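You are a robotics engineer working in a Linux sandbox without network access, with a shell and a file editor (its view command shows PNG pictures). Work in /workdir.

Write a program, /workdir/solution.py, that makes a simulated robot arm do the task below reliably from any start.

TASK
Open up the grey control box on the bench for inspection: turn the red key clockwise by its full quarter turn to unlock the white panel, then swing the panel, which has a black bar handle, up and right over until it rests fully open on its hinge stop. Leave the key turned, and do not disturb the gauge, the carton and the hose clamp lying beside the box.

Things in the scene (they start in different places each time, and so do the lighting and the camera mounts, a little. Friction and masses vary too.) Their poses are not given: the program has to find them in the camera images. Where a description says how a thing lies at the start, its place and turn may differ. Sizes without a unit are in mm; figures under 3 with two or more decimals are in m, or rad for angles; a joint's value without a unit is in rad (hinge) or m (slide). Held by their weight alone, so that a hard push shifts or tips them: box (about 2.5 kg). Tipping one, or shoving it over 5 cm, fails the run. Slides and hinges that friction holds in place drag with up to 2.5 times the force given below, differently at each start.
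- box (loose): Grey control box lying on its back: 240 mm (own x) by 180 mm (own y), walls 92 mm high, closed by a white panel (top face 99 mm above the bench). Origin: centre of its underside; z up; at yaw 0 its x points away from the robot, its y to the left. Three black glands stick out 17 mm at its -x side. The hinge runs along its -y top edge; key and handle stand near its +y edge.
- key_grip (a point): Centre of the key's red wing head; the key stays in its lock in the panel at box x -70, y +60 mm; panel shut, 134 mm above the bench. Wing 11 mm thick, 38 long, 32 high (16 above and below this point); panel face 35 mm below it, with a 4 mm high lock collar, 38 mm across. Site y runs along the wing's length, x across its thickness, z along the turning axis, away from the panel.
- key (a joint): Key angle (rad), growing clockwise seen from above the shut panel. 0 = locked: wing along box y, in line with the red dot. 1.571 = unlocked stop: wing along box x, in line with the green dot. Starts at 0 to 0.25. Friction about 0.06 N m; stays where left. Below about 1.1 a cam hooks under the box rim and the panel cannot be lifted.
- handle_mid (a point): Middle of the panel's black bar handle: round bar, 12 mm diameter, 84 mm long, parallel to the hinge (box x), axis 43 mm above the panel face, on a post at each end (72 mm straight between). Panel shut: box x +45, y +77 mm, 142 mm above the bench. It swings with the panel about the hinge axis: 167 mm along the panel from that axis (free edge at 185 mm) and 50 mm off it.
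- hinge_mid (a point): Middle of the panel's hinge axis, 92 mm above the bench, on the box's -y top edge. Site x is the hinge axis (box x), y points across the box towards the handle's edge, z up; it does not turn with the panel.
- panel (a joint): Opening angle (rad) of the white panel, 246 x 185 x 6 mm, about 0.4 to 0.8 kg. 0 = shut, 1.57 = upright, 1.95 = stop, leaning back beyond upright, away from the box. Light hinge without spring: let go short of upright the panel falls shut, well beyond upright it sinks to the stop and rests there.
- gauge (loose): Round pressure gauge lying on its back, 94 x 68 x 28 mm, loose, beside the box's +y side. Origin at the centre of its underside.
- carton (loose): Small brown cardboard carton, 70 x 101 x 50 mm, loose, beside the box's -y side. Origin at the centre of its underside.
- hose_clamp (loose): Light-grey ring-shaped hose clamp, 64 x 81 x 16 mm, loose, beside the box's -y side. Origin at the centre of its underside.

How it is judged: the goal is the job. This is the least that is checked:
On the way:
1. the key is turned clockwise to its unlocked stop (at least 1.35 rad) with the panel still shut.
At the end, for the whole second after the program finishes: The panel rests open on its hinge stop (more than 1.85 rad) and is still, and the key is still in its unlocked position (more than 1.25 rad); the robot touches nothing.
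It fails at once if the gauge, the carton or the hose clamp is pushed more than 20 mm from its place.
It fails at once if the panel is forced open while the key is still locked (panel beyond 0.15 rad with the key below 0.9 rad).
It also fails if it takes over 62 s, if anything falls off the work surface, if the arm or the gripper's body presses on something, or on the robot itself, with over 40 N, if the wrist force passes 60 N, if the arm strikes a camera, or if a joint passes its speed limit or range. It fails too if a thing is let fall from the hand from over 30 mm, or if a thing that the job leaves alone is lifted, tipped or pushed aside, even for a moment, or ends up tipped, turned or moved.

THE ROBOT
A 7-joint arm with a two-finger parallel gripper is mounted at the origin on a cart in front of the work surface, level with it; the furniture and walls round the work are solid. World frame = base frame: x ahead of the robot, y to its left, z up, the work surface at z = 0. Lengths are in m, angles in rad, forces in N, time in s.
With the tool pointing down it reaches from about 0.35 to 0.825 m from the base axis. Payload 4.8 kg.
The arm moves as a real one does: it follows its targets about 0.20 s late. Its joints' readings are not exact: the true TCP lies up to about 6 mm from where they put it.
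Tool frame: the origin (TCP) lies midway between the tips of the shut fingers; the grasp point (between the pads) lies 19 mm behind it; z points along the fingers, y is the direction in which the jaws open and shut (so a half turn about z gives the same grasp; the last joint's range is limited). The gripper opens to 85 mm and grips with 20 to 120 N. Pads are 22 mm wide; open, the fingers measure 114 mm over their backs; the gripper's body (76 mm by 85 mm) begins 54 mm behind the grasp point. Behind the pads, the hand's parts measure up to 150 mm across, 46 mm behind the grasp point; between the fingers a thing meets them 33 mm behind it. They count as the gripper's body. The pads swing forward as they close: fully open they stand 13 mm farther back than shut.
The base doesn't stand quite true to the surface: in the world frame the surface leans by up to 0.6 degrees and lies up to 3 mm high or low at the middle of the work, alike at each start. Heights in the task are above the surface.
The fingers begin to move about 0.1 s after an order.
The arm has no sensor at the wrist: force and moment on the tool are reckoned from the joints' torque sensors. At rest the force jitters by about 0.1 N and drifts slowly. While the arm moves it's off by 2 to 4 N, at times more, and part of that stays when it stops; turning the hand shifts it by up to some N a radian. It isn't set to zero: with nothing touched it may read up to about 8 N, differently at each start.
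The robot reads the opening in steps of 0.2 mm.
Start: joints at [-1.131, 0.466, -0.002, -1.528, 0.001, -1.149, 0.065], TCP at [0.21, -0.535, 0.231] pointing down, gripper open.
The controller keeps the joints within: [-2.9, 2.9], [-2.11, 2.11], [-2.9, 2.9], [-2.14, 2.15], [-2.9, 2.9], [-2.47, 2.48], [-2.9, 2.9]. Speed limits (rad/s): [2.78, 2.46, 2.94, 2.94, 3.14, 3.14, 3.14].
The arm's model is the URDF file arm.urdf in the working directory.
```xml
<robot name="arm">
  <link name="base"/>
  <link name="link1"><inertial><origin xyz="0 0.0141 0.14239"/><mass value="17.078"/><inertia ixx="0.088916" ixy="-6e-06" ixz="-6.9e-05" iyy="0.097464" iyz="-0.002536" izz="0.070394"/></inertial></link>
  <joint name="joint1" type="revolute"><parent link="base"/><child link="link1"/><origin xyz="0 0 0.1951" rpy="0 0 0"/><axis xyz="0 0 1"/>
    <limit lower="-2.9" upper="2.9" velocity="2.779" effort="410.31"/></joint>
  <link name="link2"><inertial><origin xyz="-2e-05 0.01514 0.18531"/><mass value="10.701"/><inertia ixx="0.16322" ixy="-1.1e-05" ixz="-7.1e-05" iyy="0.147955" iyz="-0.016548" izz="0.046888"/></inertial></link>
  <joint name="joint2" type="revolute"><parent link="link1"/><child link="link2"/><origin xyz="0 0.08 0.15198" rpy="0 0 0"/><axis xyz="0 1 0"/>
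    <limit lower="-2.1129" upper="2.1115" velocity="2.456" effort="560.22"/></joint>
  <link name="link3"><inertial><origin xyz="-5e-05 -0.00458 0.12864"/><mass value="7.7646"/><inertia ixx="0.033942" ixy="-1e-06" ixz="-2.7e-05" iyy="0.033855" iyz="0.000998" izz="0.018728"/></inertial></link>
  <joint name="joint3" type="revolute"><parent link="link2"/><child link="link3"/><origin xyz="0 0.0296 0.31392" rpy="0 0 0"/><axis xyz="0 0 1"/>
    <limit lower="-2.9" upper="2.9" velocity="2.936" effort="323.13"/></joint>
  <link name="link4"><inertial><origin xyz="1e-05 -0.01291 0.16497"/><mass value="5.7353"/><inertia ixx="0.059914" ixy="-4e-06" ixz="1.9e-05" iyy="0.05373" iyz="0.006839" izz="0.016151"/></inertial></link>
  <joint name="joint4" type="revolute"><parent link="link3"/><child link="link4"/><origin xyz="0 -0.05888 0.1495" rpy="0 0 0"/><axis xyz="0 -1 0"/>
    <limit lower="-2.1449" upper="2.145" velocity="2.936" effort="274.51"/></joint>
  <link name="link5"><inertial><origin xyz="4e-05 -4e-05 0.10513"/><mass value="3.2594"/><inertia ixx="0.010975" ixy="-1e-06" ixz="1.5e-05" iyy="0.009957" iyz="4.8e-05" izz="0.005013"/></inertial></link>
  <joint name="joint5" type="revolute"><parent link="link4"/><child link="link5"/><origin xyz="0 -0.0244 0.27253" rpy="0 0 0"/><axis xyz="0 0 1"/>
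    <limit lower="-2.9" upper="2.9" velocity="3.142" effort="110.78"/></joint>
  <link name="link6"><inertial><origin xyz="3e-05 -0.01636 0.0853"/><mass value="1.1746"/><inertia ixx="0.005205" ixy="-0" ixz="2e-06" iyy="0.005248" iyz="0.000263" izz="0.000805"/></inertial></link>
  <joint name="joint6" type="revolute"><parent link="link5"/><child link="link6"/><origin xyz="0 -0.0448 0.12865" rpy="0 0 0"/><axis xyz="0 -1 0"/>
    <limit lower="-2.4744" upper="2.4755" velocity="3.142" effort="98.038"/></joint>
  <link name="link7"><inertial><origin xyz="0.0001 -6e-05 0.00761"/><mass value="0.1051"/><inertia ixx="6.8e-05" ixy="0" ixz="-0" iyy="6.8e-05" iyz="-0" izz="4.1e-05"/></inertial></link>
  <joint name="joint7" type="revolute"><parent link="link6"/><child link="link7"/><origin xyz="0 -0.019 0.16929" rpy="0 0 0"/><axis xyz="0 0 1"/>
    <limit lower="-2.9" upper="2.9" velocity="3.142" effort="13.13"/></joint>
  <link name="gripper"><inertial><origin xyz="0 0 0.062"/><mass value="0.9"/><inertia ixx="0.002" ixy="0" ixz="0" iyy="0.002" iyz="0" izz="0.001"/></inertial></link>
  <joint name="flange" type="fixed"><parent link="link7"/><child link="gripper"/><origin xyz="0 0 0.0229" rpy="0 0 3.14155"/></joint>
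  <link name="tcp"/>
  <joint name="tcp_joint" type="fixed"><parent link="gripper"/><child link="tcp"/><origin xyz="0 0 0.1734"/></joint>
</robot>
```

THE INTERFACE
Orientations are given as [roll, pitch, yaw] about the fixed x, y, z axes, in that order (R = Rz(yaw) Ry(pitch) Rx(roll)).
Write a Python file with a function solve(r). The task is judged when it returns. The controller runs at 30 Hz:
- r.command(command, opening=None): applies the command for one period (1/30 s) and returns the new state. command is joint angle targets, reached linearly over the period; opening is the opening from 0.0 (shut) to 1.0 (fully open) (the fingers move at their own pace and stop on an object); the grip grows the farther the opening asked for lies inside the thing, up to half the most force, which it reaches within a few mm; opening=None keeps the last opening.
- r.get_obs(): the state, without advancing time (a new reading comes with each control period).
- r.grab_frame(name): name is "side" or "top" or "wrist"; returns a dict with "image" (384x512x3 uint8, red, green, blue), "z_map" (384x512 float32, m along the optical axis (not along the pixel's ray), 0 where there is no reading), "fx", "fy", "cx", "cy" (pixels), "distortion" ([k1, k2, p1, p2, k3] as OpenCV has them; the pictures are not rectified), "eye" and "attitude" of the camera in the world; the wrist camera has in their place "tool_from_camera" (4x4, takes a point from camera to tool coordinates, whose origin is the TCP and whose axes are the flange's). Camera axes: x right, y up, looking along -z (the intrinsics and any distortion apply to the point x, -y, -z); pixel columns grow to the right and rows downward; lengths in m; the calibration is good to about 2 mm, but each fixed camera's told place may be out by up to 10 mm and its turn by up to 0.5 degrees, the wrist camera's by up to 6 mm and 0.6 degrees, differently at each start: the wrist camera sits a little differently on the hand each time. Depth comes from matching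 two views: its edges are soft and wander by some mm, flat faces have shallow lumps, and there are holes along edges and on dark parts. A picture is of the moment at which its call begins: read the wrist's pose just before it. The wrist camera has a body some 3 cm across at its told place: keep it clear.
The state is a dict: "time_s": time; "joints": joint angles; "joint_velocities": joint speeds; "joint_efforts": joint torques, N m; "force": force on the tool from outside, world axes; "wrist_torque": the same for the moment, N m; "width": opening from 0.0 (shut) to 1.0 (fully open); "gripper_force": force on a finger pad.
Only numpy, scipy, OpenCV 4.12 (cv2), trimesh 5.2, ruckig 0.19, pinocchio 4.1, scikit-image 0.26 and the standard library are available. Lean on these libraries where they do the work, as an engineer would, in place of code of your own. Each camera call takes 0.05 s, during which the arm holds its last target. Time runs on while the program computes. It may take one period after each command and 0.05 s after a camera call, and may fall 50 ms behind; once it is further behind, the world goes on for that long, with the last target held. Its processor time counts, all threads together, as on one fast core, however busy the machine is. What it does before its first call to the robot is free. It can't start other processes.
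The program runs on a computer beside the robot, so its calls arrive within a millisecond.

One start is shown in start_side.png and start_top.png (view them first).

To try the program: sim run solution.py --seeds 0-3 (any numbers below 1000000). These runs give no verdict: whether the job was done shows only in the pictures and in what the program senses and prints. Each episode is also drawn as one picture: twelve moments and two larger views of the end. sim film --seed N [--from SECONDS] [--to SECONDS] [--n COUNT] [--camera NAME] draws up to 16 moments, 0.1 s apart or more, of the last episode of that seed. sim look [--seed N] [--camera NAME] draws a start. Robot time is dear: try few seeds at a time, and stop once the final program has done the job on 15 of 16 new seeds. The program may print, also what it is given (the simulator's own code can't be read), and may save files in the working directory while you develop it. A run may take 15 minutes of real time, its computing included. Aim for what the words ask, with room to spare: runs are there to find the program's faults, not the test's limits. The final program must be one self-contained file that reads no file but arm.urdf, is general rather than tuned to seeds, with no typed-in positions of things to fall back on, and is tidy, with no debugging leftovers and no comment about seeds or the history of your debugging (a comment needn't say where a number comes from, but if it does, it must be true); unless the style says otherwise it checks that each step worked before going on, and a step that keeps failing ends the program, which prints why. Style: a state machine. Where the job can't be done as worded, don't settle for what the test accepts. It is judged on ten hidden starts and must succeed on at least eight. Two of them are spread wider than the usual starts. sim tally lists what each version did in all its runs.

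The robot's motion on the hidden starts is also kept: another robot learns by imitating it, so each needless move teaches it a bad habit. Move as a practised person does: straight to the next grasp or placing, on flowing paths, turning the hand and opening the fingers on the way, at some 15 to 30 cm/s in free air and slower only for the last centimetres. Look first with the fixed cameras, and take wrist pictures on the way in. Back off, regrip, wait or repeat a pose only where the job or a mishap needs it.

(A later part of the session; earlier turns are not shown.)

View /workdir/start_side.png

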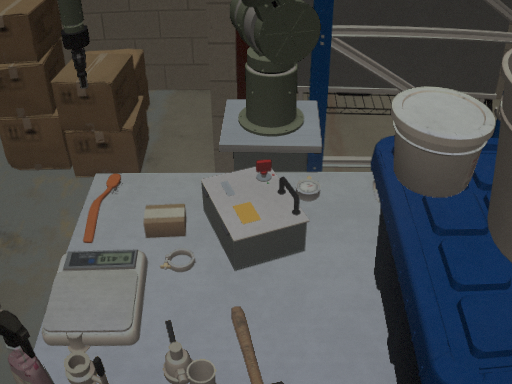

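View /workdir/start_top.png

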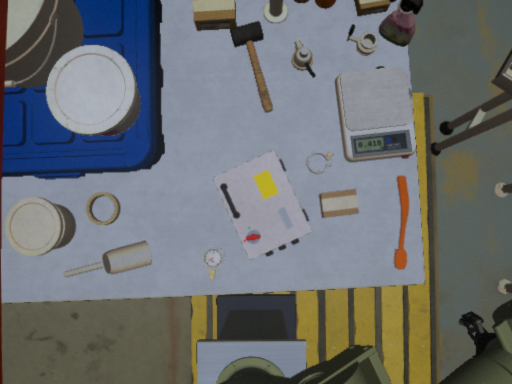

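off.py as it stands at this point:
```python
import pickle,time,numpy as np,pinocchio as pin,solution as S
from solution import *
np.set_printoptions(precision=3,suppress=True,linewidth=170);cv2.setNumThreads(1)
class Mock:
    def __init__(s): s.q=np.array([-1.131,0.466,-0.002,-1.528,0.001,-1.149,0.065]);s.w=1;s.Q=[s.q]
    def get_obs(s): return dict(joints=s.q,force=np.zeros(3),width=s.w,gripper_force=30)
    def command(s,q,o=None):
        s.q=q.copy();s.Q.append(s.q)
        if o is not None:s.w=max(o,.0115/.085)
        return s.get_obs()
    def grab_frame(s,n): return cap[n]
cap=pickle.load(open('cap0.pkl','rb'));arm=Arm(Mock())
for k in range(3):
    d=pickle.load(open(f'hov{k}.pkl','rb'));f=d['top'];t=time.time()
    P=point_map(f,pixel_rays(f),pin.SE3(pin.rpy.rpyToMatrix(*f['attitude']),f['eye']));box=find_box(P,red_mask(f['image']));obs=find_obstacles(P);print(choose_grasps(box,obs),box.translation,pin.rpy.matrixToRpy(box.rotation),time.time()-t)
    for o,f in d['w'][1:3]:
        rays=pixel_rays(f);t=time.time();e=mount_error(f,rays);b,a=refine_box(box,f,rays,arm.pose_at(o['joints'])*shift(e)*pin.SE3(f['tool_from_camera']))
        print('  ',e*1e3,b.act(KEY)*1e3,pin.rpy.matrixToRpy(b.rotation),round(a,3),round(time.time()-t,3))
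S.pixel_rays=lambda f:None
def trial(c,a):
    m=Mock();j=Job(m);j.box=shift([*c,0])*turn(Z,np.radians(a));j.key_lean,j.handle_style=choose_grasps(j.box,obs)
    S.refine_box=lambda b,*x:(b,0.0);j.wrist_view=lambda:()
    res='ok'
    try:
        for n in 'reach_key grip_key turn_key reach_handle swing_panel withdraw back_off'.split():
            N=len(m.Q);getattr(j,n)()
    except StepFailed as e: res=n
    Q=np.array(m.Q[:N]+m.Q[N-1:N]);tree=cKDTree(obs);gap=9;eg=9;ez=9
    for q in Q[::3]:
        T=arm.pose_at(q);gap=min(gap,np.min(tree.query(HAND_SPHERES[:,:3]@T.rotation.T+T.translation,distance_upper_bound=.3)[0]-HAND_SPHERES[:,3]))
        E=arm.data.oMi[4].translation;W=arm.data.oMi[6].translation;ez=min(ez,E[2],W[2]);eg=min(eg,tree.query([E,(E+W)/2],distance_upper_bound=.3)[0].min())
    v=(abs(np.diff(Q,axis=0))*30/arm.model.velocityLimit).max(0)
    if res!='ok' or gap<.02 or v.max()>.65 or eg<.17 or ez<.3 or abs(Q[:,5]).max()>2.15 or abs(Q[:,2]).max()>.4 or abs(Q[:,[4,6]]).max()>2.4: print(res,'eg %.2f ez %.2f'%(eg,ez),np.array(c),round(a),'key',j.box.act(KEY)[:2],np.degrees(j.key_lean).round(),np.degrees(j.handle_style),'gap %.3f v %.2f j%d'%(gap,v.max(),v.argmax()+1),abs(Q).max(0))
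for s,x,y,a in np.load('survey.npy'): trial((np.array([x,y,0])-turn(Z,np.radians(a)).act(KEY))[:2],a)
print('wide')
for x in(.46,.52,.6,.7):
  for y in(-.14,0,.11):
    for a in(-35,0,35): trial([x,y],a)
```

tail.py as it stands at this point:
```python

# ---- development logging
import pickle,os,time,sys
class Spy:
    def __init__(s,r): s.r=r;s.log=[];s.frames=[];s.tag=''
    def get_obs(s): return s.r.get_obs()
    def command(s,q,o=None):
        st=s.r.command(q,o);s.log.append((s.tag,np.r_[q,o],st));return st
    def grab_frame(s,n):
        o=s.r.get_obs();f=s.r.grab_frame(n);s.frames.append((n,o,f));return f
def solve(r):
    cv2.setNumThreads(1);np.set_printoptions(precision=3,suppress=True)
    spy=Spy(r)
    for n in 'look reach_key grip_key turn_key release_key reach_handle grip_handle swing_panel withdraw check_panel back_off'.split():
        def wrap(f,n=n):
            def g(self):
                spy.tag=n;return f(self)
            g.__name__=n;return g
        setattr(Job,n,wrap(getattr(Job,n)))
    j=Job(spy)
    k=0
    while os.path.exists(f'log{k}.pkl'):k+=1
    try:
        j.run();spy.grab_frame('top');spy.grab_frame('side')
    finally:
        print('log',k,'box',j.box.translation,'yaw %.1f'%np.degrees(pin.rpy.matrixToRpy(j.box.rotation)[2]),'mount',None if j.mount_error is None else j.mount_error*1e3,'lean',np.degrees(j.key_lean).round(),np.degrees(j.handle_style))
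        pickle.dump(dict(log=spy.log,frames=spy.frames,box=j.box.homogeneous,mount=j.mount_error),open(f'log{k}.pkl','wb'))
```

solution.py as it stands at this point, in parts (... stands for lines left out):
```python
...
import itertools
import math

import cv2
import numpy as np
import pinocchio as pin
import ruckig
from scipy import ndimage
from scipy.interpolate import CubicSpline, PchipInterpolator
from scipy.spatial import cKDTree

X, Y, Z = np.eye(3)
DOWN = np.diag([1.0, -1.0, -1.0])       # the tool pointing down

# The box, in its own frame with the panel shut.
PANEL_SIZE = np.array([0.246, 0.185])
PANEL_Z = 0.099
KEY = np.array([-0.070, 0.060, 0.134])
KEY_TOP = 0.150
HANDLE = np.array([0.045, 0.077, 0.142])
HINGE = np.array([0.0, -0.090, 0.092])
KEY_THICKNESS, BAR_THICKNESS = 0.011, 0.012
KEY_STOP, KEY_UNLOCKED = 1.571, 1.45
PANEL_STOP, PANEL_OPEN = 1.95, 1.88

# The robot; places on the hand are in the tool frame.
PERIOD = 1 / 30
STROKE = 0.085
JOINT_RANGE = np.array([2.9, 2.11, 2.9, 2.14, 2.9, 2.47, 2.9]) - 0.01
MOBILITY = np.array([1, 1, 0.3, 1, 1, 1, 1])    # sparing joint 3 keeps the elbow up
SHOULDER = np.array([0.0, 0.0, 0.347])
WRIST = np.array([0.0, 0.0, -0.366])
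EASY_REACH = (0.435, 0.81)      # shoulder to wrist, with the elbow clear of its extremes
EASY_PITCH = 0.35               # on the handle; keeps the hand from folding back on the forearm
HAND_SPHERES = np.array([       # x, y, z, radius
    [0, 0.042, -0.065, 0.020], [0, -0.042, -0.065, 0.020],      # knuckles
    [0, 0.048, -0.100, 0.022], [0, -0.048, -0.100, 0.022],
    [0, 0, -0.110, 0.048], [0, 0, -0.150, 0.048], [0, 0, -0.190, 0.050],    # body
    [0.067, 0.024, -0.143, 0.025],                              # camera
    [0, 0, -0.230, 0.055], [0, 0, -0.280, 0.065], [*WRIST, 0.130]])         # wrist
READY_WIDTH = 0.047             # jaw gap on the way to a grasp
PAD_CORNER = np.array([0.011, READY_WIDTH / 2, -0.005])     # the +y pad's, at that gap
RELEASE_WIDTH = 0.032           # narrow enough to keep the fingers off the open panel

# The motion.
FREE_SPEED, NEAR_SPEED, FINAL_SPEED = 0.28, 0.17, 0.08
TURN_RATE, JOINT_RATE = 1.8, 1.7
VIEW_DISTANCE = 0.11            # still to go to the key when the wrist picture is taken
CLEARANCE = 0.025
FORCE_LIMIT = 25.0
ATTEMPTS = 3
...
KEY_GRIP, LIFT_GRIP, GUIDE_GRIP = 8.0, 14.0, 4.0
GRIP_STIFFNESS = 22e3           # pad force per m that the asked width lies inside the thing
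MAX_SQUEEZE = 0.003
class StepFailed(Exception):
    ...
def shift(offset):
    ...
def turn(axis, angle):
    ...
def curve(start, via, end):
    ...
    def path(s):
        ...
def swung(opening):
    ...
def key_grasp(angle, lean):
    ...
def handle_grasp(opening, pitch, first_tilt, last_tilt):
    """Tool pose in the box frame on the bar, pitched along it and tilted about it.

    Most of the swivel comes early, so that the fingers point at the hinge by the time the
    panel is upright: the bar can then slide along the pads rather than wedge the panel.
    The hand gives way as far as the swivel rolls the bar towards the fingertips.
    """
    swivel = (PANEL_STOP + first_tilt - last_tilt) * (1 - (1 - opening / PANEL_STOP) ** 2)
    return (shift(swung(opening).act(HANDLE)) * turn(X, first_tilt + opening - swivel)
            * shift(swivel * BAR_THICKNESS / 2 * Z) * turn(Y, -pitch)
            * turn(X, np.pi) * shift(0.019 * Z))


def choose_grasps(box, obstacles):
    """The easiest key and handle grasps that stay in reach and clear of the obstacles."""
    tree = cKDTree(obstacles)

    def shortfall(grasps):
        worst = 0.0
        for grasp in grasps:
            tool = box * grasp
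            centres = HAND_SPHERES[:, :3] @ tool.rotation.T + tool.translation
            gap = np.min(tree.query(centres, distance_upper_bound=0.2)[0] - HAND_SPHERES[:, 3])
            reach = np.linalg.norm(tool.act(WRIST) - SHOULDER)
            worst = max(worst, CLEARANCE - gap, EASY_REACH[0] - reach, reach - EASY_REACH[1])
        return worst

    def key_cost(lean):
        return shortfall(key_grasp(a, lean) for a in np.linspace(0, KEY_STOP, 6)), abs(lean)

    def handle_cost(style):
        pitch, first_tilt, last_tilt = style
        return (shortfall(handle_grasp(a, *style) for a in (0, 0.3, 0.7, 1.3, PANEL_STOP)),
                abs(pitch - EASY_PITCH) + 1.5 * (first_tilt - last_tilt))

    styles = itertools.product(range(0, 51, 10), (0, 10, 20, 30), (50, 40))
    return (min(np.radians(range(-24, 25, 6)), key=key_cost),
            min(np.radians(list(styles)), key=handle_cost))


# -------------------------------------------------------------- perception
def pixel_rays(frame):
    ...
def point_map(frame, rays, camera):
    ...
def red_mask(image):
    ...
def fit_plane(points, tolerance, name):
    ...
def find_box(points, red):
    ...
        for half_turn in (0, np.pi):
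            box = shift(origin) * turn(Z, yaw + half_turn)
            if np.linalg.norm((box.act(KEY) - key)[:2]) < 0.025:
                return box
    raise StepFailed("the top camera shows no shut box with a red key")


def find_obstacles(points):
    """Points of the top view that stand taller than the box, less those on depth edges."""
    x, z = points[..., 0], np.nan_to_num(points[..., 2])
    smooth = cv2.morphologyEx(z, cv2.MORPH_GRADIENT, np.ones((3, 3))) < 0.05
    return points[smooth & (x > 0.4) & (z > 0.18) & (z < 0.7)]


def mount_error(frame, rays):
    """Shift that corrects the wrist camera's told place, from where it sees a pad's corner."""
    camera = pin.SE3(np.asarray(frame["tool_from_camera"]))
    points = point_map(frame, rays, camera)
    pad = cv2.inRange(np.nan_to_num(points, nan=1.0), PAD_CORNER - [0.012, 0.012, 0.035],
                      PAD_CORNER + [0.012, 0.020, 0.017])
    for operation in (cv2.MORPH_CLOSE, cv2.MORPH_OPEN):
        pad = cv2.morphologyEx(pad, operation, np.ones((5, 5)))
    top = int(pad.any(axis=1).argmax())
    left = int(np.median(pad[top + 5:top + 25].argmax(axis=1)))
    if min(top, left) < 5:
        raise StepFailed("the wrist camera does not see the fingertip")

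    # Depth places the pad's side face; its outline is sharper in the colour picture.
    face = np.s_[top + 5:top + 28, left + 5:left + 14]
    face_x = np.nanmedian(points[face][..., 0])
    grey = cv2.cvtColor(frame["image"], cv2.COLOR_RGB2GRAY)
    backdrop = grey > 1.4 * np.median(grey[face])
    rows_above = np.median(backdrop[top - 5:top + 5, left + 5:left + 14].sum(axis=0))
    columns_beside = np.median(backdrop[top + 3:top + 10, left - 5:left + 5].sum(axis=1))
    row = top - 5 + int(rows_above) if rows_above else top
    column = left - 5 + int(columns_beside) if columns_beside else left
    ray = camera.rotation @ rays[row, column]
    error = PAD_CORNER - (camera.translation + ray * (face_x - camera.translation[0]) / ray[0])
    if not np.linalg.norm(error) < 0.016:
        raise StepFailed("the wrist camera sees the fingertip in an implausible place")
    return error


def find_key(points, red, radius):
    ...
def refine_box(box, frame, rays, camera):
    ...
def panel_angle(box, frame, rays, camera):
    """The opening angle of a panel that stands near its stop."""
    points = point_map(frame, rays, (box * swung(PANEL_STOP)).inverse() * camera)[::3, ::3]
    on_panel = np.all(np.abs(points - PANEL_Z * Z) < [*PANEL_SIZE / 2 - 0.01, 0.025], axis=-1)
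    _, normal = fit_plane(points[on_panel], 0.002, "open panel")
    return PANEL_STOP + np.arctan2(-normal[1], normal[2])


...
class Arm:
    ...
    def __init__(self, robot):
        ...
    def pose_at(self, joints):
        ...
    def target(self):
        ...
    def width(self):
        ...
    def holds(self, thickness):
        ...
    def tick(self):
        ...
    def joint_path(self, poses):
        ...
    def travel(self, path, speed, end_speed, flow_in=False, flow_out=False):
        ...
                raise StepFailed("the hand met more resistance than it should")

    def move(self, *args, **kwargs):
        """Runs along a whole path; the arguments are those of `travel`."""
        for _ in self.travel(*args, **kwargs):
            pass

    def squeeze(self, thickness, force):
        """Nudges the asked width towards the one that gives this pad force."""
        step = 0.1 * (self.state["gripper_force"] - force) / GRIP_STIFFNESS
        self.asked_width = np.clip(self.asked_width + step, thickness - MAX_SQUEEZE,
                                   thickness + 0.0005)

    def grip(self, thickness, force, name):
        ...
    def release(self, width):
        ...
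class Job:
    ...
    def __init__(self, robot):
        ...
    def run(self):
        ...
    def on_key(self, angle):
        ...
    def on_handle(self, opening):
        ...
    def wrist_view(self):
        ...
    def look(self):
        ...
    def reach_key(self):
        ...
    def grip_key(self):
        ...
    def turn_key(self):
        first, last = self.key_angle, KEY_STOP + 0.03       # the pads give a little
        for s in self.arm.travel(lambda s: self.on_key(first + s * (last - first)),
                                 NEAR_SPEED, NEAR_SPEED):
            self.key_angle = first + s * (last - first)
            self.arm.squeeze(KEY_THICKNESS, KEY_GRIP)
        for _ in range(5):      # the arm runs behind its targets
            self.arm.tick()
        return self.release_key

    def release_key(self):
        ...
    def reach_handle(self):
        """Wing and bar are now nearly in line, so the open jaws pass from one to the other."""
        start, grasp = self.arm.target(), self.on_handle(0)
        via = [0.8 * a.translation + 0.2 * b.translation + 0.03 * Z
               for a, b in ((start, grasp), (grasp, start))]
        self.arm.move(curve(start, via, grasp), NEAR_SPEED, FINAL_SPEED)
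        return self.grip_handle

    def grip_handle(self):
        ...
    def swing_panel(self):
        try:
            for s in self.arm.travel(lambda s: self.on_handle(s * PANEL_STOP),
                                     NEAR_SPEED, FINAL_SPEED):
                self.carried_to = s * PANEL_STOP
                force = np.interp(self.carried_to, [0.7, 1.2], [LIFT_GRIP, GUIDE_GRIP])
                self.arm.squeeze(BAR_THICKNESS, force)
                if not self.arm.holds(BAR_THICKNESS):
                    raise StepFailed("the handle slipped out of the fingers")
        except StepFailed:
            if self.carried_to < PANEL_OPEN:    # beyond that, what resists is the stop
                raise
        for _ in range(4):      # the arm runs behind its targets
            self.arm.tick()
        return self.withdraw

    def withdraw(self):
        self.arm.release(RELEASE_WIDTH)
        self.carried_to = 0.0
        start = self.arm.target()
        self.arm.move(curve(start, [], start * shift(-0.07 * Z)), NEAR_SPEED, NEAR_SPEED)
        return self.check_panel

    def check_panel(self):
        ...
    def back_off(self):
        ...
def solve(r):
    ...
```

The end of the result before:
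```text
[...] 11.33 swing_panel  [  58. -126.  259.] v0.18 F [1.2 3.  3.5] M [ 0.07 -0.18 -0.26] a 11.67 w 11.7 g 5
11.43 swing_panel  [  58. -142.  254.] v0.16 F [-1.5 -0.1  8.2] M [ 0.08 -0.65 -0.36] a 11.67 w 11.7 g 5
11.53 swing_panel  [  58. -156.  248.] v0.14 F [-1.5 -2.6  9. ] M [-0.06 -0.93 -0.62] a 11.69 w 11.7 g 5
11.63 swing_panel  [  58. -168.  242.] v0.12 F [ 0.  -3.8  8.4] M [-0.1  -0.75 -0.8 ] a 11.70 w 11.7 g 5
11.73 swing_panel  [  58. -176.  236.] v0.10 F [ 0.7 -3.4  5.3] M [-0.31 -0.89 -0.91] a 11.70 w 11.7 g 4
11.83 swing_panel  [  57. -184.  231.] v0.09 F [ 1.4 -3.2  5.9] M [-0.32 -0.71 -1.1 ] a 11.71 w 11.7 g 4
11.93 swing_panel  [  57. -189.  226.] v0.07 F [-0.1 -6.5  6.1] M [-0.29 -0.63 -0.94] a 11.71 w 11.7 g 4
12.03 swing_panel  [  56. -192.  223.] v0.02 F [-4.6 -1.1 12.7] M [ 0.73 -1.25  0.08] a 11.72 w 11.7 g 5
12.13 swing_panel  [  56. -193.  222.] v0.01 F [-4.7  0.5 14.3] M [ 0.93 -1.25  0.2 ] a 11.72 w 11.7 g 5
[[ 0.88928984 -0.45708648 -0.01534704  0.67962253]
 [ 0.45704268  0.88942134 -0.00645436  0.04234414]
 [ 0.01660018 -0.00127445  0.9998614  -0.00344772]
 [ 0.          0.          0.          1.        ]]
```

```bash
cd /workdir; python - <<'E'
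s=open('solution.py').read()
def rep(a,b):
    global s
    assert s.count(a)==1,a
    s=s.replace(a,b)
rep("from scipy.spatial import cKDTree\n","")
rep('''    tree = cKDTree(obstacles)

''','''
''')
rep('''            centres = HAND_SPHERES[:, :3] @ tool.rotation.T + tool.translation
            gap = np.min(tree.query(centres, distance_upper_bound=0.2)[0] - HAND_SPHERES[:, 3])
''','''            gap = clearance(tool, obstacles)
''')
rep('''def choose_grasps''','''def clearance(tool, obstacles):
    """The least gap between the hand and the obstacles."""
    centres = HAND_SPHERES[:, :3] @ tool.rotation.T + tool.translation
    gaps = [np.linalg.norm(centres - np.clip(centres, low, high), axis=1) - HAND_SPHERES[:, 3]
            for low, high in obstacles]
    return np.min(gaps, initial=np.inf)


def choose_grasps''')
a=s.index('def find_obstacles');b=s.index('def mount_error')
s=s[:a]+'''def find_obstacles(points):
    """Things taller than the box, as blocks (low corner, high corner) standing on the bench."""
    x, z = points[..., 0], np.nan_to_num(points[..., 2])
    smooth = cv2.morphologyEx(z, cv2.MORPH_GRADIENT, np.ones((3, 3))) < 0.04
    labels, _ = ndimage.label(smooth & (x > 0.4) & (z > 0.18) & (z < 0.7))
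    things = [points[labels == label]
              for label in np.flatnonzero(np.bincount(labels.ravel()) > 100) if label]
    lost_rim = 0.005            # dropped with the depth edges
    return [(thing.min(axis=0) * (X + Y) - lost_rim, thing.max(axis=0) + lost_rim)
            for thing in things]


'''+s[b:]
rep('''    [0, 0.042, -0.065, 0.020], [0, -0.042, -0.065, 0.020],      # knuckles
    [0, 0.048, -0.100, 0.022], [0, -0.048, -0.100, 0.022],''','''    [0, 0.045, -0.065, 0.020], [0, -0.045, -0.065, 0.020],      # knuckles
    [0, 0.053, -0.100, 0.022], [0, -0.053, -0.100, 0.022],''')
rep("(0, 10, 20, 30), (50, 40))","range(0, 41, 10), (50, 40))")
rep("MOBILITY = np.array([1, 1, 0.3, 1, 1, 1, 1])    # sparing joint 3 keeps the elbow up","MOBILITY = np.array([1, 1, 0.3, 1, 0.7, 1, 20])     # the elbow stays up; joint 7 does the twisting")
rep("RELEASE_WIDTH = 0.032           # narrow enough to keep the fingers off the open panel","HANDLE_WIDTH = 0.032            # narrow enough to keep tilted fingers off the panel")
s=s.replace("RELEASE_WIDTH","HANDLE_WIDTH")
rep("# jaw gap on the way to a grasp","# jaw gap on the way to the key")
rep('''    swivel = (PANEL_STOP + first_tilt - last_tilt) * (1 - (1 - opening / PANEL_STOP) ** 2)
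    return (shift(swung(opening).act(HANDLE)) * turn(X, first_tilt + opening - swivel)
''','''    to_come = (1 - opening / PANEL_STOP) ** 2
    swivel = (1 - to_come) * (PANEL_STOP - last_tilt) - to_come * first_tilt
    return (shift(swung(opening).act(HANDLE)) * turn(X, opening - swivel)
''')
rep('''    def squeeze(''','''    def settle(self):
        """Lets the arm, which runs behind its targets, catch up."""
        for _ in range(6):
            lag = pin.log6(self.pose_at(self.state["joints"]).actInv(self.target()))
            if np.linalg.norm(lag.linear) < 0.003 and np.linalg.norm(lag.angular) < 0.03:
                return
            self.tick()

    def squeeze(''')
rep('''        for _ in range(5):      # the arm runs behind its targets
            self.arm.tick()
''','''        self.arm.settle()
''')
rep('''        for _ in range(4):      # the arm runs behind its targets
            self.arm.tick()
''','''        self.arm.settle()
''')
rep('''        self.arm.move(curve(start, via, grasp), NEAR_SPEED, FINAL_SPEED)
''','''        for s in self.arm.travel(curve(start, via, grasp), NEAR_SPEED, FINAL_SPEED):
            if s > 0.8:
                self.arm.asked_width = HANDLE_WIDTH
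        self.arm.settle()
''')
rep("PANEL_STOP, PANEL_OPEN = 1.95, 1.88\n","PANEL_STOP, PANEL_OPEN = 1.95, 1.88\nPANEL_RELEASE = 1.925           # the opening fingers lower the panel the rest of the way\n")
rep("self.on_handle(s * PANEL_STOP)","self.on_handle(s * PANEL_RELEASE)")
rep("self.carried_to = s * PANEL_STOP","self.carried_to = s * PANEL_RELEASE")
rep("camera)[::3, ::3]","camera)[::2, ::2]")
open('solution.py','w').write(s)
s=open('off.py').read()
rep("tree=cKDTree(obs);","")
rep("np.min(tree.query(HAND_SPHERES[:,:3]@T.rotation.T+T.translation,distance_upper_bound=.3)[0]-HAND_SPHERES[:,3])","clearance(T,obs)")
rep("tree.query([E,(E+W)/2],distance_upper_bound=.3)[0].min()","*[np.linalg.norm(p-np.clip(p,l,h)) for l,h in obs for p in(E,(E+W)/2)]")
rep("print('wide')","print('wide',np.array(obs).reshape(-1,6))")
rep("if res!='ok' or","if res!='ok' or j.key_lean or j.handle_style[1] or")
rep("for x in(.46,.52,.6,.7)","for x in(.5,.6,.69)")
open('off.py','w').write(s)
s=open('tail.py').read()
rep('''    k=0
    while os.path.exists(f'log{k}.pkl'):k+=1
''','')
rep("    finally:\n","    finally:\n        k='_%.0f_%.0f'%tuple(j.box.translation[:2]*1e3)\n")
open('tail.py','w').write(s)
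E
rm log*.pkl; python off.py | tail -n +10 | cut -c1-160
```

```text
swing_panel eg 0.32 ez 0.46 [ 0.506 -0.057] -13 key [0.45  0.016] 0.0 [20.  0. 50.] gap 0.092 v 0.49 j7 [1.131 0.466 0.075 2.084 0.403 1.201 1.197]
swing_panel eg 0.23 ez 0.41 [0.659 0.049] 14 key [0.577 0.091] 12.0 [30. 30. 50.] gap 0.024 v 0.52 j7 [1.131 0.646 0.164 1.855 0.933 1.226 1.81 ]
reach_handle eg 0.34 ez 0.50 [ 0.489 -0.043] -9 key [0.43  0.027] 0.0 [20.  0. 50.] gap 0.111 v 0.49 j7 [1.131 0.466 0.077 2.069 0.034 1.199 1.232]
swing_panel eg 0.33 ez 0.46 [0.506 0.008] 4 key [0.432 0.064] 0.0 [20.  0. 50.] gap 0.077 v 0.49 j7 [1.131 0.466 0.085 2.118 0.289 1.199 1.364]
swing_panel eg 0.32 ez 0.46 [ 0.486 -0.018] -15 key [0.435 0.058] 0.0 [20.  0. 50.] gap 0.074 v 0.49 j7 [1.131 0.466 0.084 2.126 0.523 1.199 1.046]
swing_panel eg 0.26 ez 0.46 [ 0.579 -0.03 ] -7 key [0.516 0.038] 0.0 [20.  0. 50.] gap 0.038 v 0.49 j7 [1.131 0.508 0.079 1.891 0.29  1.212 1.272]
swing_panel eg 0.29 ez 0.46 [0.547 0.02 ] 3 key [0.474 0.077] 0.0 [20.  0. 50.] gap 0.036 v 0.49 j7 [1.131 0.466 0.086 1.999 0.276 1.202 1.339]
swing_panel eg 0.28 ez 0.46 [0.556 0.036] -14 key [0.503 0.111] 12.0 [20. 10. 50.] gap 0.034 v 0.53 j7 [1.131 0.48  0.086 2.056 0.262 1.149 1.315]
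reach_handle eg 0.35 ez 0.50 [ 0.493 -0.066] -6 key [0.43  0.001] 0.0 [20.  0. 50.] gap 0.131 v 0.49 j7 [1.131 0.466 0.072 2.069 0.032 1.2   1.343]
swing_panel eg 0.22 ez 0.37 [0.68  0.039] 28 key [0.59  0.059] 6.0 [50.  0. 50.] gap 0.031 v 0.51 j7 [1.131 0.615 0.261 1.987 1.98  1.262 2.507]
swing_panel eg 0.31 ez 0.46 [0.507 0.021] -7 key [0.445 0.09 ] 0.0 [20.  0. 50.] gap 0.049 v 0.49 j7 [1.131 0.466 0.09  2.082 0.462 1.199 1.12 ]
swing_panel eg 0.30 ez 0.46 [ 0.514 -0.056] -20 key [0.469 0.024] 0.0 [20.  0. 50.] gap 0.073 v 0.49 j7 [1.131 0.466 0.076 2.035 0.468 1.203 1.053]
swing_panel eg 0.25 ez 0.46 [ 0.596 -0.028] -25 key [0.558 0.056] 18.0 [20. 10. 50.] gap 0.031 v 0.54 j7 [1.131 0.559 0.079 2.033 0.421 1.149 1.395]
swing_panel eg 0.25 ez 0.45 [0.621 0.049] -7 key [0.558 0.117] 18.0 [20. 20. 50.] gap 0.018 v 0.54 j7 [1.131 0.568 0.106 2.009 0.425 1.149 1.585]
swing_panel eg 0.25 ez 0.43 [ 0.601 -0.035] -14 key [0.548 0.04 ] 0.0 [30.  0. 50.] gap 0.033 v 0.49 j7 [1.131 0.563 0.122 1.998 0.918 1.223 1.288]
swing_panel eg 0.29 ez 0.46 [0.526 0.047] -19 key [0.479 0.127] 6.0 [20. 10. 50.] gap 0.028 v 0.51 j7 [1.131 0.466 0.092 2.022 0.272 1.151 1.004]
swing_panel eg 0.31 ez 0.46 [ 0.526 -0.119] -17 key [ 0.477 -0.041] 0.0 [20.  0. 50.] gap 0.124 v 0.49 j7 [1.131 0.466 0.065 1.999 0.321 1.21  1.257]
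swing_panel eg 0.30 ez 0.47 [0.547 0.03 ] 12 key [0.466 0.074] 0.0 [20.  0. 50.] gap 0.045 v 0.49 j7 [1.131 0.466 0.086 2.013 0.146 1.201 1.502]
swing_panel eg 0.30 ez 0.46 [0.506 0.025] -12 key [0.45  0.098] 0.0 [20.  0. 50.] gap 0.039 v 0.49 j7 [1.131 0.466 0.091 2.065 0.507 1.199 1.026]
swing_panel eg 0.26 ez 0.46 [0.579 0.035] -13 key [0.524 0.109] 12.0 [20. 10. 50.] gap 0.022 v 0.53 j7 [1.131 0.513 0.087 2.001 0.241 1.149 1.347]
swing_panel eg 0.32 ez 0.47 [0.517 0.002] 7 key [0.44  0.053] 0.0 [20.  0. 50.] gap 0.078 v 0.49 j7 [1.131 0.466 0.082 2.094 0.206 1.199 1.447]
swing_panel eg 0.28 ez 0.46 [0.548 0.035] -12 key [0.492 0.109] 6.0 [20. 10. 50.] gap 0.028 v 0.51 j7 [1.131 0.466 0.088 1.98  0.131 1.152 1.183]
swing_panel eg 0.32 ez 0.47 [ 0.533 -0.022] 10 key [0.453 0.024] 0.0 [20.  0. 50.] gap 0.090 v 0.49 j7 [1.131 0.466 0.077 2.054 0.075 1.201 1.58 ]
swing_panel eg 0.23 ez 0.42 [0.617 0.091] 2 key [0.545 0.148] 24.0 [ 0. 40. 50.] gap -0.003 v 0.54 j7 [1.131 0.833 0.147 2.117 0.697 1.173 1.814]
swing_panel eg 0.32 ez 0.47 [0.512 0.068] 15 key [0.429 0.108] 0.0 [20.  0. 50.] gap 0.049 v 0.49 j7 [1.131 0.466 0.094 2.099 0.209 1.199 1.453]
swing_panel eg 0.33 ez 0.47 [ 0.53  -0.095] -1 key [ 0.461 -0.033] 0.0 [20.  0. 50.] gap 0.128 v 0.49 j7 [1.131 0.466 0.066 2.032 0.124 1.206 1.514]
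swing_panel eg 0.24 ez 0.41 [0.642 0.05 ] 16 key [0.558 0.088] 12.0 [30. 30. 50.] gap 0.032 v 0.52 j7 [1.131 0.63  0.158 1.904 0.949 1.221 1.855]
swing_panel eg 0.27 ez 0.45 [0.592 0.046] -4 key [0.527 0.111] 12.0 [20. 20. 50.] gap 0.029 v 0.53 j7 [1.131 0.522 0.124 1.992 0.476 1.149 1.49 ]
swing_panel eg 0.24 ez 0.46 [ 0.593 -0.061] -24 key [0.553 0.022] 0.0 [20.  0. 50.] gap 0.037 v 0.49 j7 [1.131 0.577 0.077 1.785 0.398 1.227 1.008]
swing_panel eg 0.24 ez 0.46 [ 0.618 -0.061] -11 key [0.561 0.011] 0.0 [20.  0. 50.] gap 0.047 v 0.49 j7 [1.131 0.579 0.076 1.759 0.269 1.232 1.255]
swing_panel eg 0.24 ez 0.40 [0.617 0.073] 11 key [0.537 0.119] 12.0 [20. 40. 50.] gap 0.018 v 0.53 j7 [1.131 0.692 0.156 1.956 0.903 1.165 1.718]
swing_panel eg 0.29 ez 0.47 [ 0.572 -0.086] 0 key [ 0.503 -0.026] 0.0 [20.  0. 50.] gap 0.101 v 0.49 j7 [1.131 0.477 0.068 1.919 0.121 1.215 1.506]
swing_panel eg 0.26 ez 0.42 [0.57 0.08] -3 key [0.503 0.143] 12.0 [ 0. 40. 50.] gap 0.016 v 0.53 j7 [1.131 0.729 0.143 2.036 0.71  1.149 1.457]
swing_panel eg 0.32 ez 0.46 [ 0.521 -0.118] -13 key [ 0.466 -0.044] 0.0 [20.  0. 50.] gap 0.132 v 0.49 j7 [1.131 0.466 0.064 2.025 0.28  1.208 1.324]
swing_panel eg 0.31 ez 0.47 [ 0.537 -0.012] 6 key [0.461 0.04 ] 0.0 [20.  0. 50.] gap 0.072 v 0.49 j7 [1.131 0.466 0.079 2.038 0.174 1.202 1.468]
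swing_panel eg 0.29 ez 0.47 [0.566 0.056] 27 key [0.477 0.077] 0.0 [20.  0. 50.] gap 0.036 v 0.49 j7 [1.131 0.466 0.096 1.967 0.071 1.202 1.766]
swing_panel eg 0.31 ez 0.46 [ 0.514 -0.018] -6 key [0.45  0.048] 0.0 [20.  0. 50.] gap 0.071 v 0.49 j7 [1.131 0.466 0.081 2.078 0.366 1.2   1.249]
swing_panel eg 0.29 ez 0.47 [0.557 0.034] 11 key [0.477 0.08 ] 0.0 [20.  0. 50.] gap 0.033 v 0.49 j7 [1.131 0.466 0.086 1.983 0.16  1.202 1.482]
swing_panel eg 0.31 ez 0.47 [0.543 0.044] 23 key [0.456 0.072] 0.0 [20.  0. 50.] gap 0.054 v 0.49 j7 [1.131 0.466 0.09  2.029 0.042 1.2   1.694]
swing_panel eg 0.31 ez 0.46 [0.521 0.051] 6 key [0.445 0.103] 0.0 [20.  0. 50.] gap 0.043 v 0.49 j7 [1.131 0.466 0.092 2.067 0.305 1.199 1.332]
swing_panel eg 0.26 ez 0.43 [ 0.57  -0.023] -22 key [0.527 0.059] 0.0 [30.  0. 50.] gap 0.024 v 0.49 j7 [1.131 0.536 0.1   2.051 1.117 1.214 1.632]
swing_panel eg 0.33 ez 0.47 [0.516 0.043] 21 key [0.43  0.074] 0.0 [20.  0. 50.] gap 0.069 v 0.49 j7 [1.131 0.466 0.088 2.1   0.039 1.199 1.639]
swing_panel eg 0.22 ez 0.47 [0.657 0.037] 11 key [0.577 0.083] 12.0 [20. 10. 50.] gap 0.022 v 0.53 j7 [1.131 0.609 0.096 1.86  0.234 1.214 1.775]
swing_panel eg 0.31 ez 0.47 [0.527 0.025] 10 key [0.448 0.072] 0.0 [20.  0. 50.] gap 0.060 v 0.49 j7 [1.131 0.466 0.086 2.066 0.186 1.199 1.465]
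swing_panel eg 0.33 ez 0.47 [ 0.531 -0.004] 24 key [0.443 0.022] 0.0 [20.  0. 50.] gap 0.099 v 0.49 j7 [1.131 0.466 0.091 2.064 0.14  1.2   1.826]
swing_panel eg 0.33 ez 0.47 [ 0.519 -0.1  ] -3 key [ 0.453 -0.036] 0.0 [20.  0. 50.] gap 0.134 v 0.49 j7 [1.131 0.466 0.065 2.055 0.158 1.205 1.479]
swing_panel eg 0.29 ez 0.46 [0.538 0.017] -17 key [0.49  0.095] 6.0 [20. 10. 50.] gap 0.036 v 0.51 j7 [1.131 0.466 0.086 1.993 0.155 1.152 1.11 ]
swing_panel eg 0.25 ez 0.46 [ 0.594 -0.091] -24 key [ 0.556 -0.007] 0.0 [20.  0. 50.] gap 0.065 v 0.49 j7 [1.131 0.58  0.073 1.776 0.374 1.231 1.051]
swing_panel eg 0.33 ez 0.47 [ 0.525 -0.036] 10 key [0.445 0.011] 0.0 [20.  0. 50.] gap 0.105 v 0.49 j7 [1.131 0.466 0.074 2.073 0.051 1.201 1.605]
swing_panel eg 0.25 ez 0.47 [0.617 0.036] 18 key [0.532 0.072] 6.0 [20. 10. 50.] gap 0.028 v 0.51 j7 [1.131 0.54  0.11  1.88  0.315 1.188 1.782]
swing_panel eg 0.32 ez 0.47 [ 0.542 -0.   ] 20 key [0.456 0.032] 0.0 [20.  0. 50.] gap 0.083 v 0.49 j7 [1.131 0.466 0.086 2.036 0.058 1.201 1.731]
swing_panel eg 0.29 ez 0.46 [ 0.54  -0.034] -11 key [0.482 0.038] 0.0 [20.  0. 50.] gap 0.056 v 0.49 j7 [1.131 0.466 0.079 1.993 0.371 1.205 1.192]
swing_panel eg 0.28 ez 0.42 [0.551 0.082] -10 key [0.492 0.153] 12.0 [ 0. 40. 50.] gap 0.020 v 0.53 j7 [1.131 0.67  0.143 2.057 0.778 1.149 1.298]
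swing_panel eg 0.33 ez 0.47 [0.514 0.009] 10 key [0.435 0.056] 0.0 [20.  0. 50.] gap 0.080 v 0.49 j7 [1.131 0.466 0.083 2.103 0.159 1.199 1.5  ]
swing_panel eg 0.28 ez 0.43 [0.566 0.059] 6 key [0.49  0.111] 6.0 [20. 30. 50.] gap 0.025 v 0.52 j7 [1.131 0.539 0.147 1.984 0.829 1.153 1.506]
swing_panel eg 0.28 ez 0.46 [0.552 0.038] -17 key [0.503 0.117] 12.0 [20. 10. 50.] gap 0.032 v 0.53 j7 [1.131 0.481 0.087 2.053 0.278 1.149 1.248]
swing_panel eg 0.28 ez 0.43 [0.561 0.   ] -10 key [0.503 0.072] 0.0 [30.  0. 50.] gap 0.027 v 0.49 j7 [1.131 0.523 0.209 2.121 1.25  1.207 1.616]
swing_panel eg 0.32 ez 0.47 [0.517 0.051] 10 key [0.437 0.098] 0.0 [20.  0. 50.] gap 0.052 v 0.49 j7 [1.131 0.466 0.092 2.087 0.248 1.199 1.405]
swing_panel eg 0.29 ez 0.46 [ 0.538 -0.082] -20 key [ 0.492 -0.002] 0.0 [20.  0. 50.] gap 0.082 v 0.49 j7 [1.131 0.477 0.072 1.966 0.403 1.21  1.115]
swing_panel eg 0.24 ez 0.44 [0.618 0.065] -4 key [0.553 0.13 ] 18.0 [10. 30. 50.] gap 0.012 v 0.54 j7 [1.131 0.664 0.119 2.016 0.614 1.149 1.601]
wide [[ 0.596  0.202 -0.005  1.009  0.54   0.628]]
swing_panel eg 0.31 ez 0.46 [ 0.5  -0.14] -35 key [ 0.477 -0.051] 0.0 [20.  0. 50.] gap 0.131 v 0.49 j7 [1.131 0.466 0.063 2.001 0.488 1.211 1.021]
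swing_panel eg 0.36 ez 0.47 [ 0.5  -0.14] 0 key [ 0.43 -0.08] 0.0 [20.  0. 50.] gap 0.184 v 0.49 j7 [1.131 0.466 0.057 2.085 0.026 1.205 1.645]
swing_panel eg 0.40 ez 0.40 [ 0.5  -0.14] 35 key [ 0.408 -0.131] 0.0 [40. 20. 40.] gap 0.250 v 0.49 j7 [1.131 0.53  0.094 2.064 0.966 1.207 2.385]
swing_panel eg 0.23 ez 0.49 [0.5 0. ] -35 key [0.477 0.089] 0.0 [ 0.  0. 50.] gap 0.024 v 0.49 j7 [1.131 0.575 0.089 1.926 0.061 1.202 0.947]
swing_panel eg 0.33 ez 0.46 [0.5 0. ] 0 key [0.43 0.06] 0.0 [20.  0. 50.] gap 0.080 v 0.49 j7 [1.131 0.466 0.084 2.128 0.34  1.199 1.31 ]
swing_panel eg 0.35 ez 0.47 [0.5 0. ] 35 key [0.408 0.009] 0.0 [20. 10. 40.] gap 0.127 v 0.49 j7 [1.131 0.466 0.106 2.124 0.524 1.199 2.039]
swing_panel eg 0.29 ez 0.45 [0.5  0.11] -35 key [0.477 0.199] 12.0 [ 0. 30. 40.] gap 0.016 v 0.53 j7 [1.131 0.476 0.15  2.061 0.675 1.149 1.508]
swing_panel eg 0.32 ez 0.46 [0.5  0.11] 0 key [0.43 0.17] 0.0 [20. 10. 50.] gap 0.033 v 0.49 j7 [1.131 0.466 0.107 2.067 0.053 1.199 1.065]
swing_panel eg 0.32 ez 0.47 [0.5  0.11] 35 key [0.408 0.119] 0.0 [20. 10. 50.] gap 0.041 v 0.49 j7 [1.131 0.466 0.13  2.089 0.461 1.2   1.77 ]
swing_panel eg 0.25 ez 0.46 [ 0.6  -0.14] -35 key [ 0.577 -0.051] 0.0 [20.  0. 50.] gap 0.105 v 0.49 j7 [1.131 0.624 0.068 1.698 0.391 1.249 0.947]
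swing_panel eg 0.30 ez 0.47 [ 0.6  -0.14] 0 key [ 0.53 -0.08] 0.0 [20.  0. 50.] gap 0.144 v 0.49 j7 [1.131 0.525 0.061 1.818 0.037 1.231 1.619]
swing_panel eg 0.34 ez 0.38 [ 0.6  -0.14] 35 key [ 0.508 -0.131] 0.0 [50.  0. 40.] gap 0.212 v 0.50 j7 [1.131 0.559 0.141 2.002 1.395 1.233 2.335]
swing_panel eg 0.16 ez 0.46 [0.6 0. ] -35 key [0.577 0.089] 24.0 [ 0.  0. 50.] gap -0.036 v 0.53 j7 [1.131 0.798 0.171 2.065 0.585 1.149 1.534]
swing_panel eg 0.26 ez 0.44 [0.6 0. ] 0 key [0.53 0.06] 0.0 [30.  0. 50.] gap 0.023 v 0.49 j7 [1.131 0.529 0.104 2.034 0.636 1.215 1.346]
swing_panel eg 0.29 ez 0.41 [0.6 0. ] 35 key [0.508 0.009] 0.0 [40. 10. 40.] gap 0.080 v 0.49 j7 [1.131 0.492 0.154 1.966 1.144 1.212 2.053]
swing_panel eg 0.26 ez 0.42 [0.6  0.11] -35 key [0.577 0.199] 24.0 [ 0. 40. 50.] gap -0.023 v 0.53 j7 [1.131 0.651 0.126 2.048 0.928 1.149 1.664]
turn_key eg 0.26 ez 0.47 [0.6  0.11] 0 key [0.53 0.17] 24.0 [ 0. 40. 50.] gap 0.023 v 0.46 j7 [1.131 0.522 0.089 1.995 0.486 1.149 1.767]
swing_panel eg 0.23 ez 0.34 [0.6  0.11] 35 key [0.508 0.119] 18.0 [50. 30. 40.] gap 0.027 v 0.53 j7 [1.131 0.648 0.155 2.068 1.526 1.319 2.192]
swing_panel eg 0.21 ez 0.46 [ 0.69 -0.14] -35 key [ 0.667 -0.051] 0.0 [20.  0. 50.] gap 0.104 v 0.49 j7 [1.131 0.781 0.075 1.63  0.336 1.325 0.942]
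swing_panel eg 0.26 ez 0.44 [ 0.69 -0.14] 0 key [ 0.62 -0.08] 0.0 [30.  0. 50.] gap 0.137 v 0.49 j7 [1.131 0.648 0.068 1.726 0.048 1.284 1.604]
swing_panel eg 0.30 ez 0.38 [ 0.69 -0.14] 35 key [ 0.598 -0.131] 0.0 [50.  0. 40.] gap 0.201 v 0.49 j7 [1.131 0.646 0.177 1.793 1.293 1.28  2.304]
swing_panel eg 0.14 ez 0.49 [0.69 0.  ] -35 key [0.667 0.089] 0.0 [ 0.  0. 50.] gap -0.018 v 0.49 j7 [1.131 0.959 0.103 1.719 0.088 1.315 0.876]
swing_panel eg 0.21 ez 0.46 [0.69 0.  ] 0 key [0.62 0.06] 18.0 [20. 10. 50.] gap 0.027 v 0.53 j7 [1.131 0.674 0.091 1.857 0.324 1.216 1.74 ]
swing_panel eg 0.23 ez 0.38 [0.69 0.  ] 35 key [0.598 0.009] 0.0 [50.  0. 40.] gap 0.061 v 0.51 j7 [1.131 0.598 0.218 1.906 1.572 1.253 2.238]
swing_panel eg 0.19 ez 0.42 [0.69 0.11] -35 key [0.667 0.199] 24.0 [ 0. 40. 50.] gap -0.109 v 0.53 j7 [1.131 0.782 0.143 1.919 0.759 1.149 1.522]
swing_panel eg 0.19 ez 0.42 [0.69 0.11] 0 key [0.62 0.17] 24.0 [ 0. 40. 50.] gap -0.034 v 0.53 j7 [1.131 0.953 0.122 1.905 0.642 1.228 1.696]
swing_panel eg 0.18 ez 0.32 [0.69 0.11] 35 key [0.598 0.119] 18.0 [50. 40. 50.] gap -0.012 v 0.53 j7 [1.131 0.801 0.189 1.831 1.347 1.422 2.157]
```

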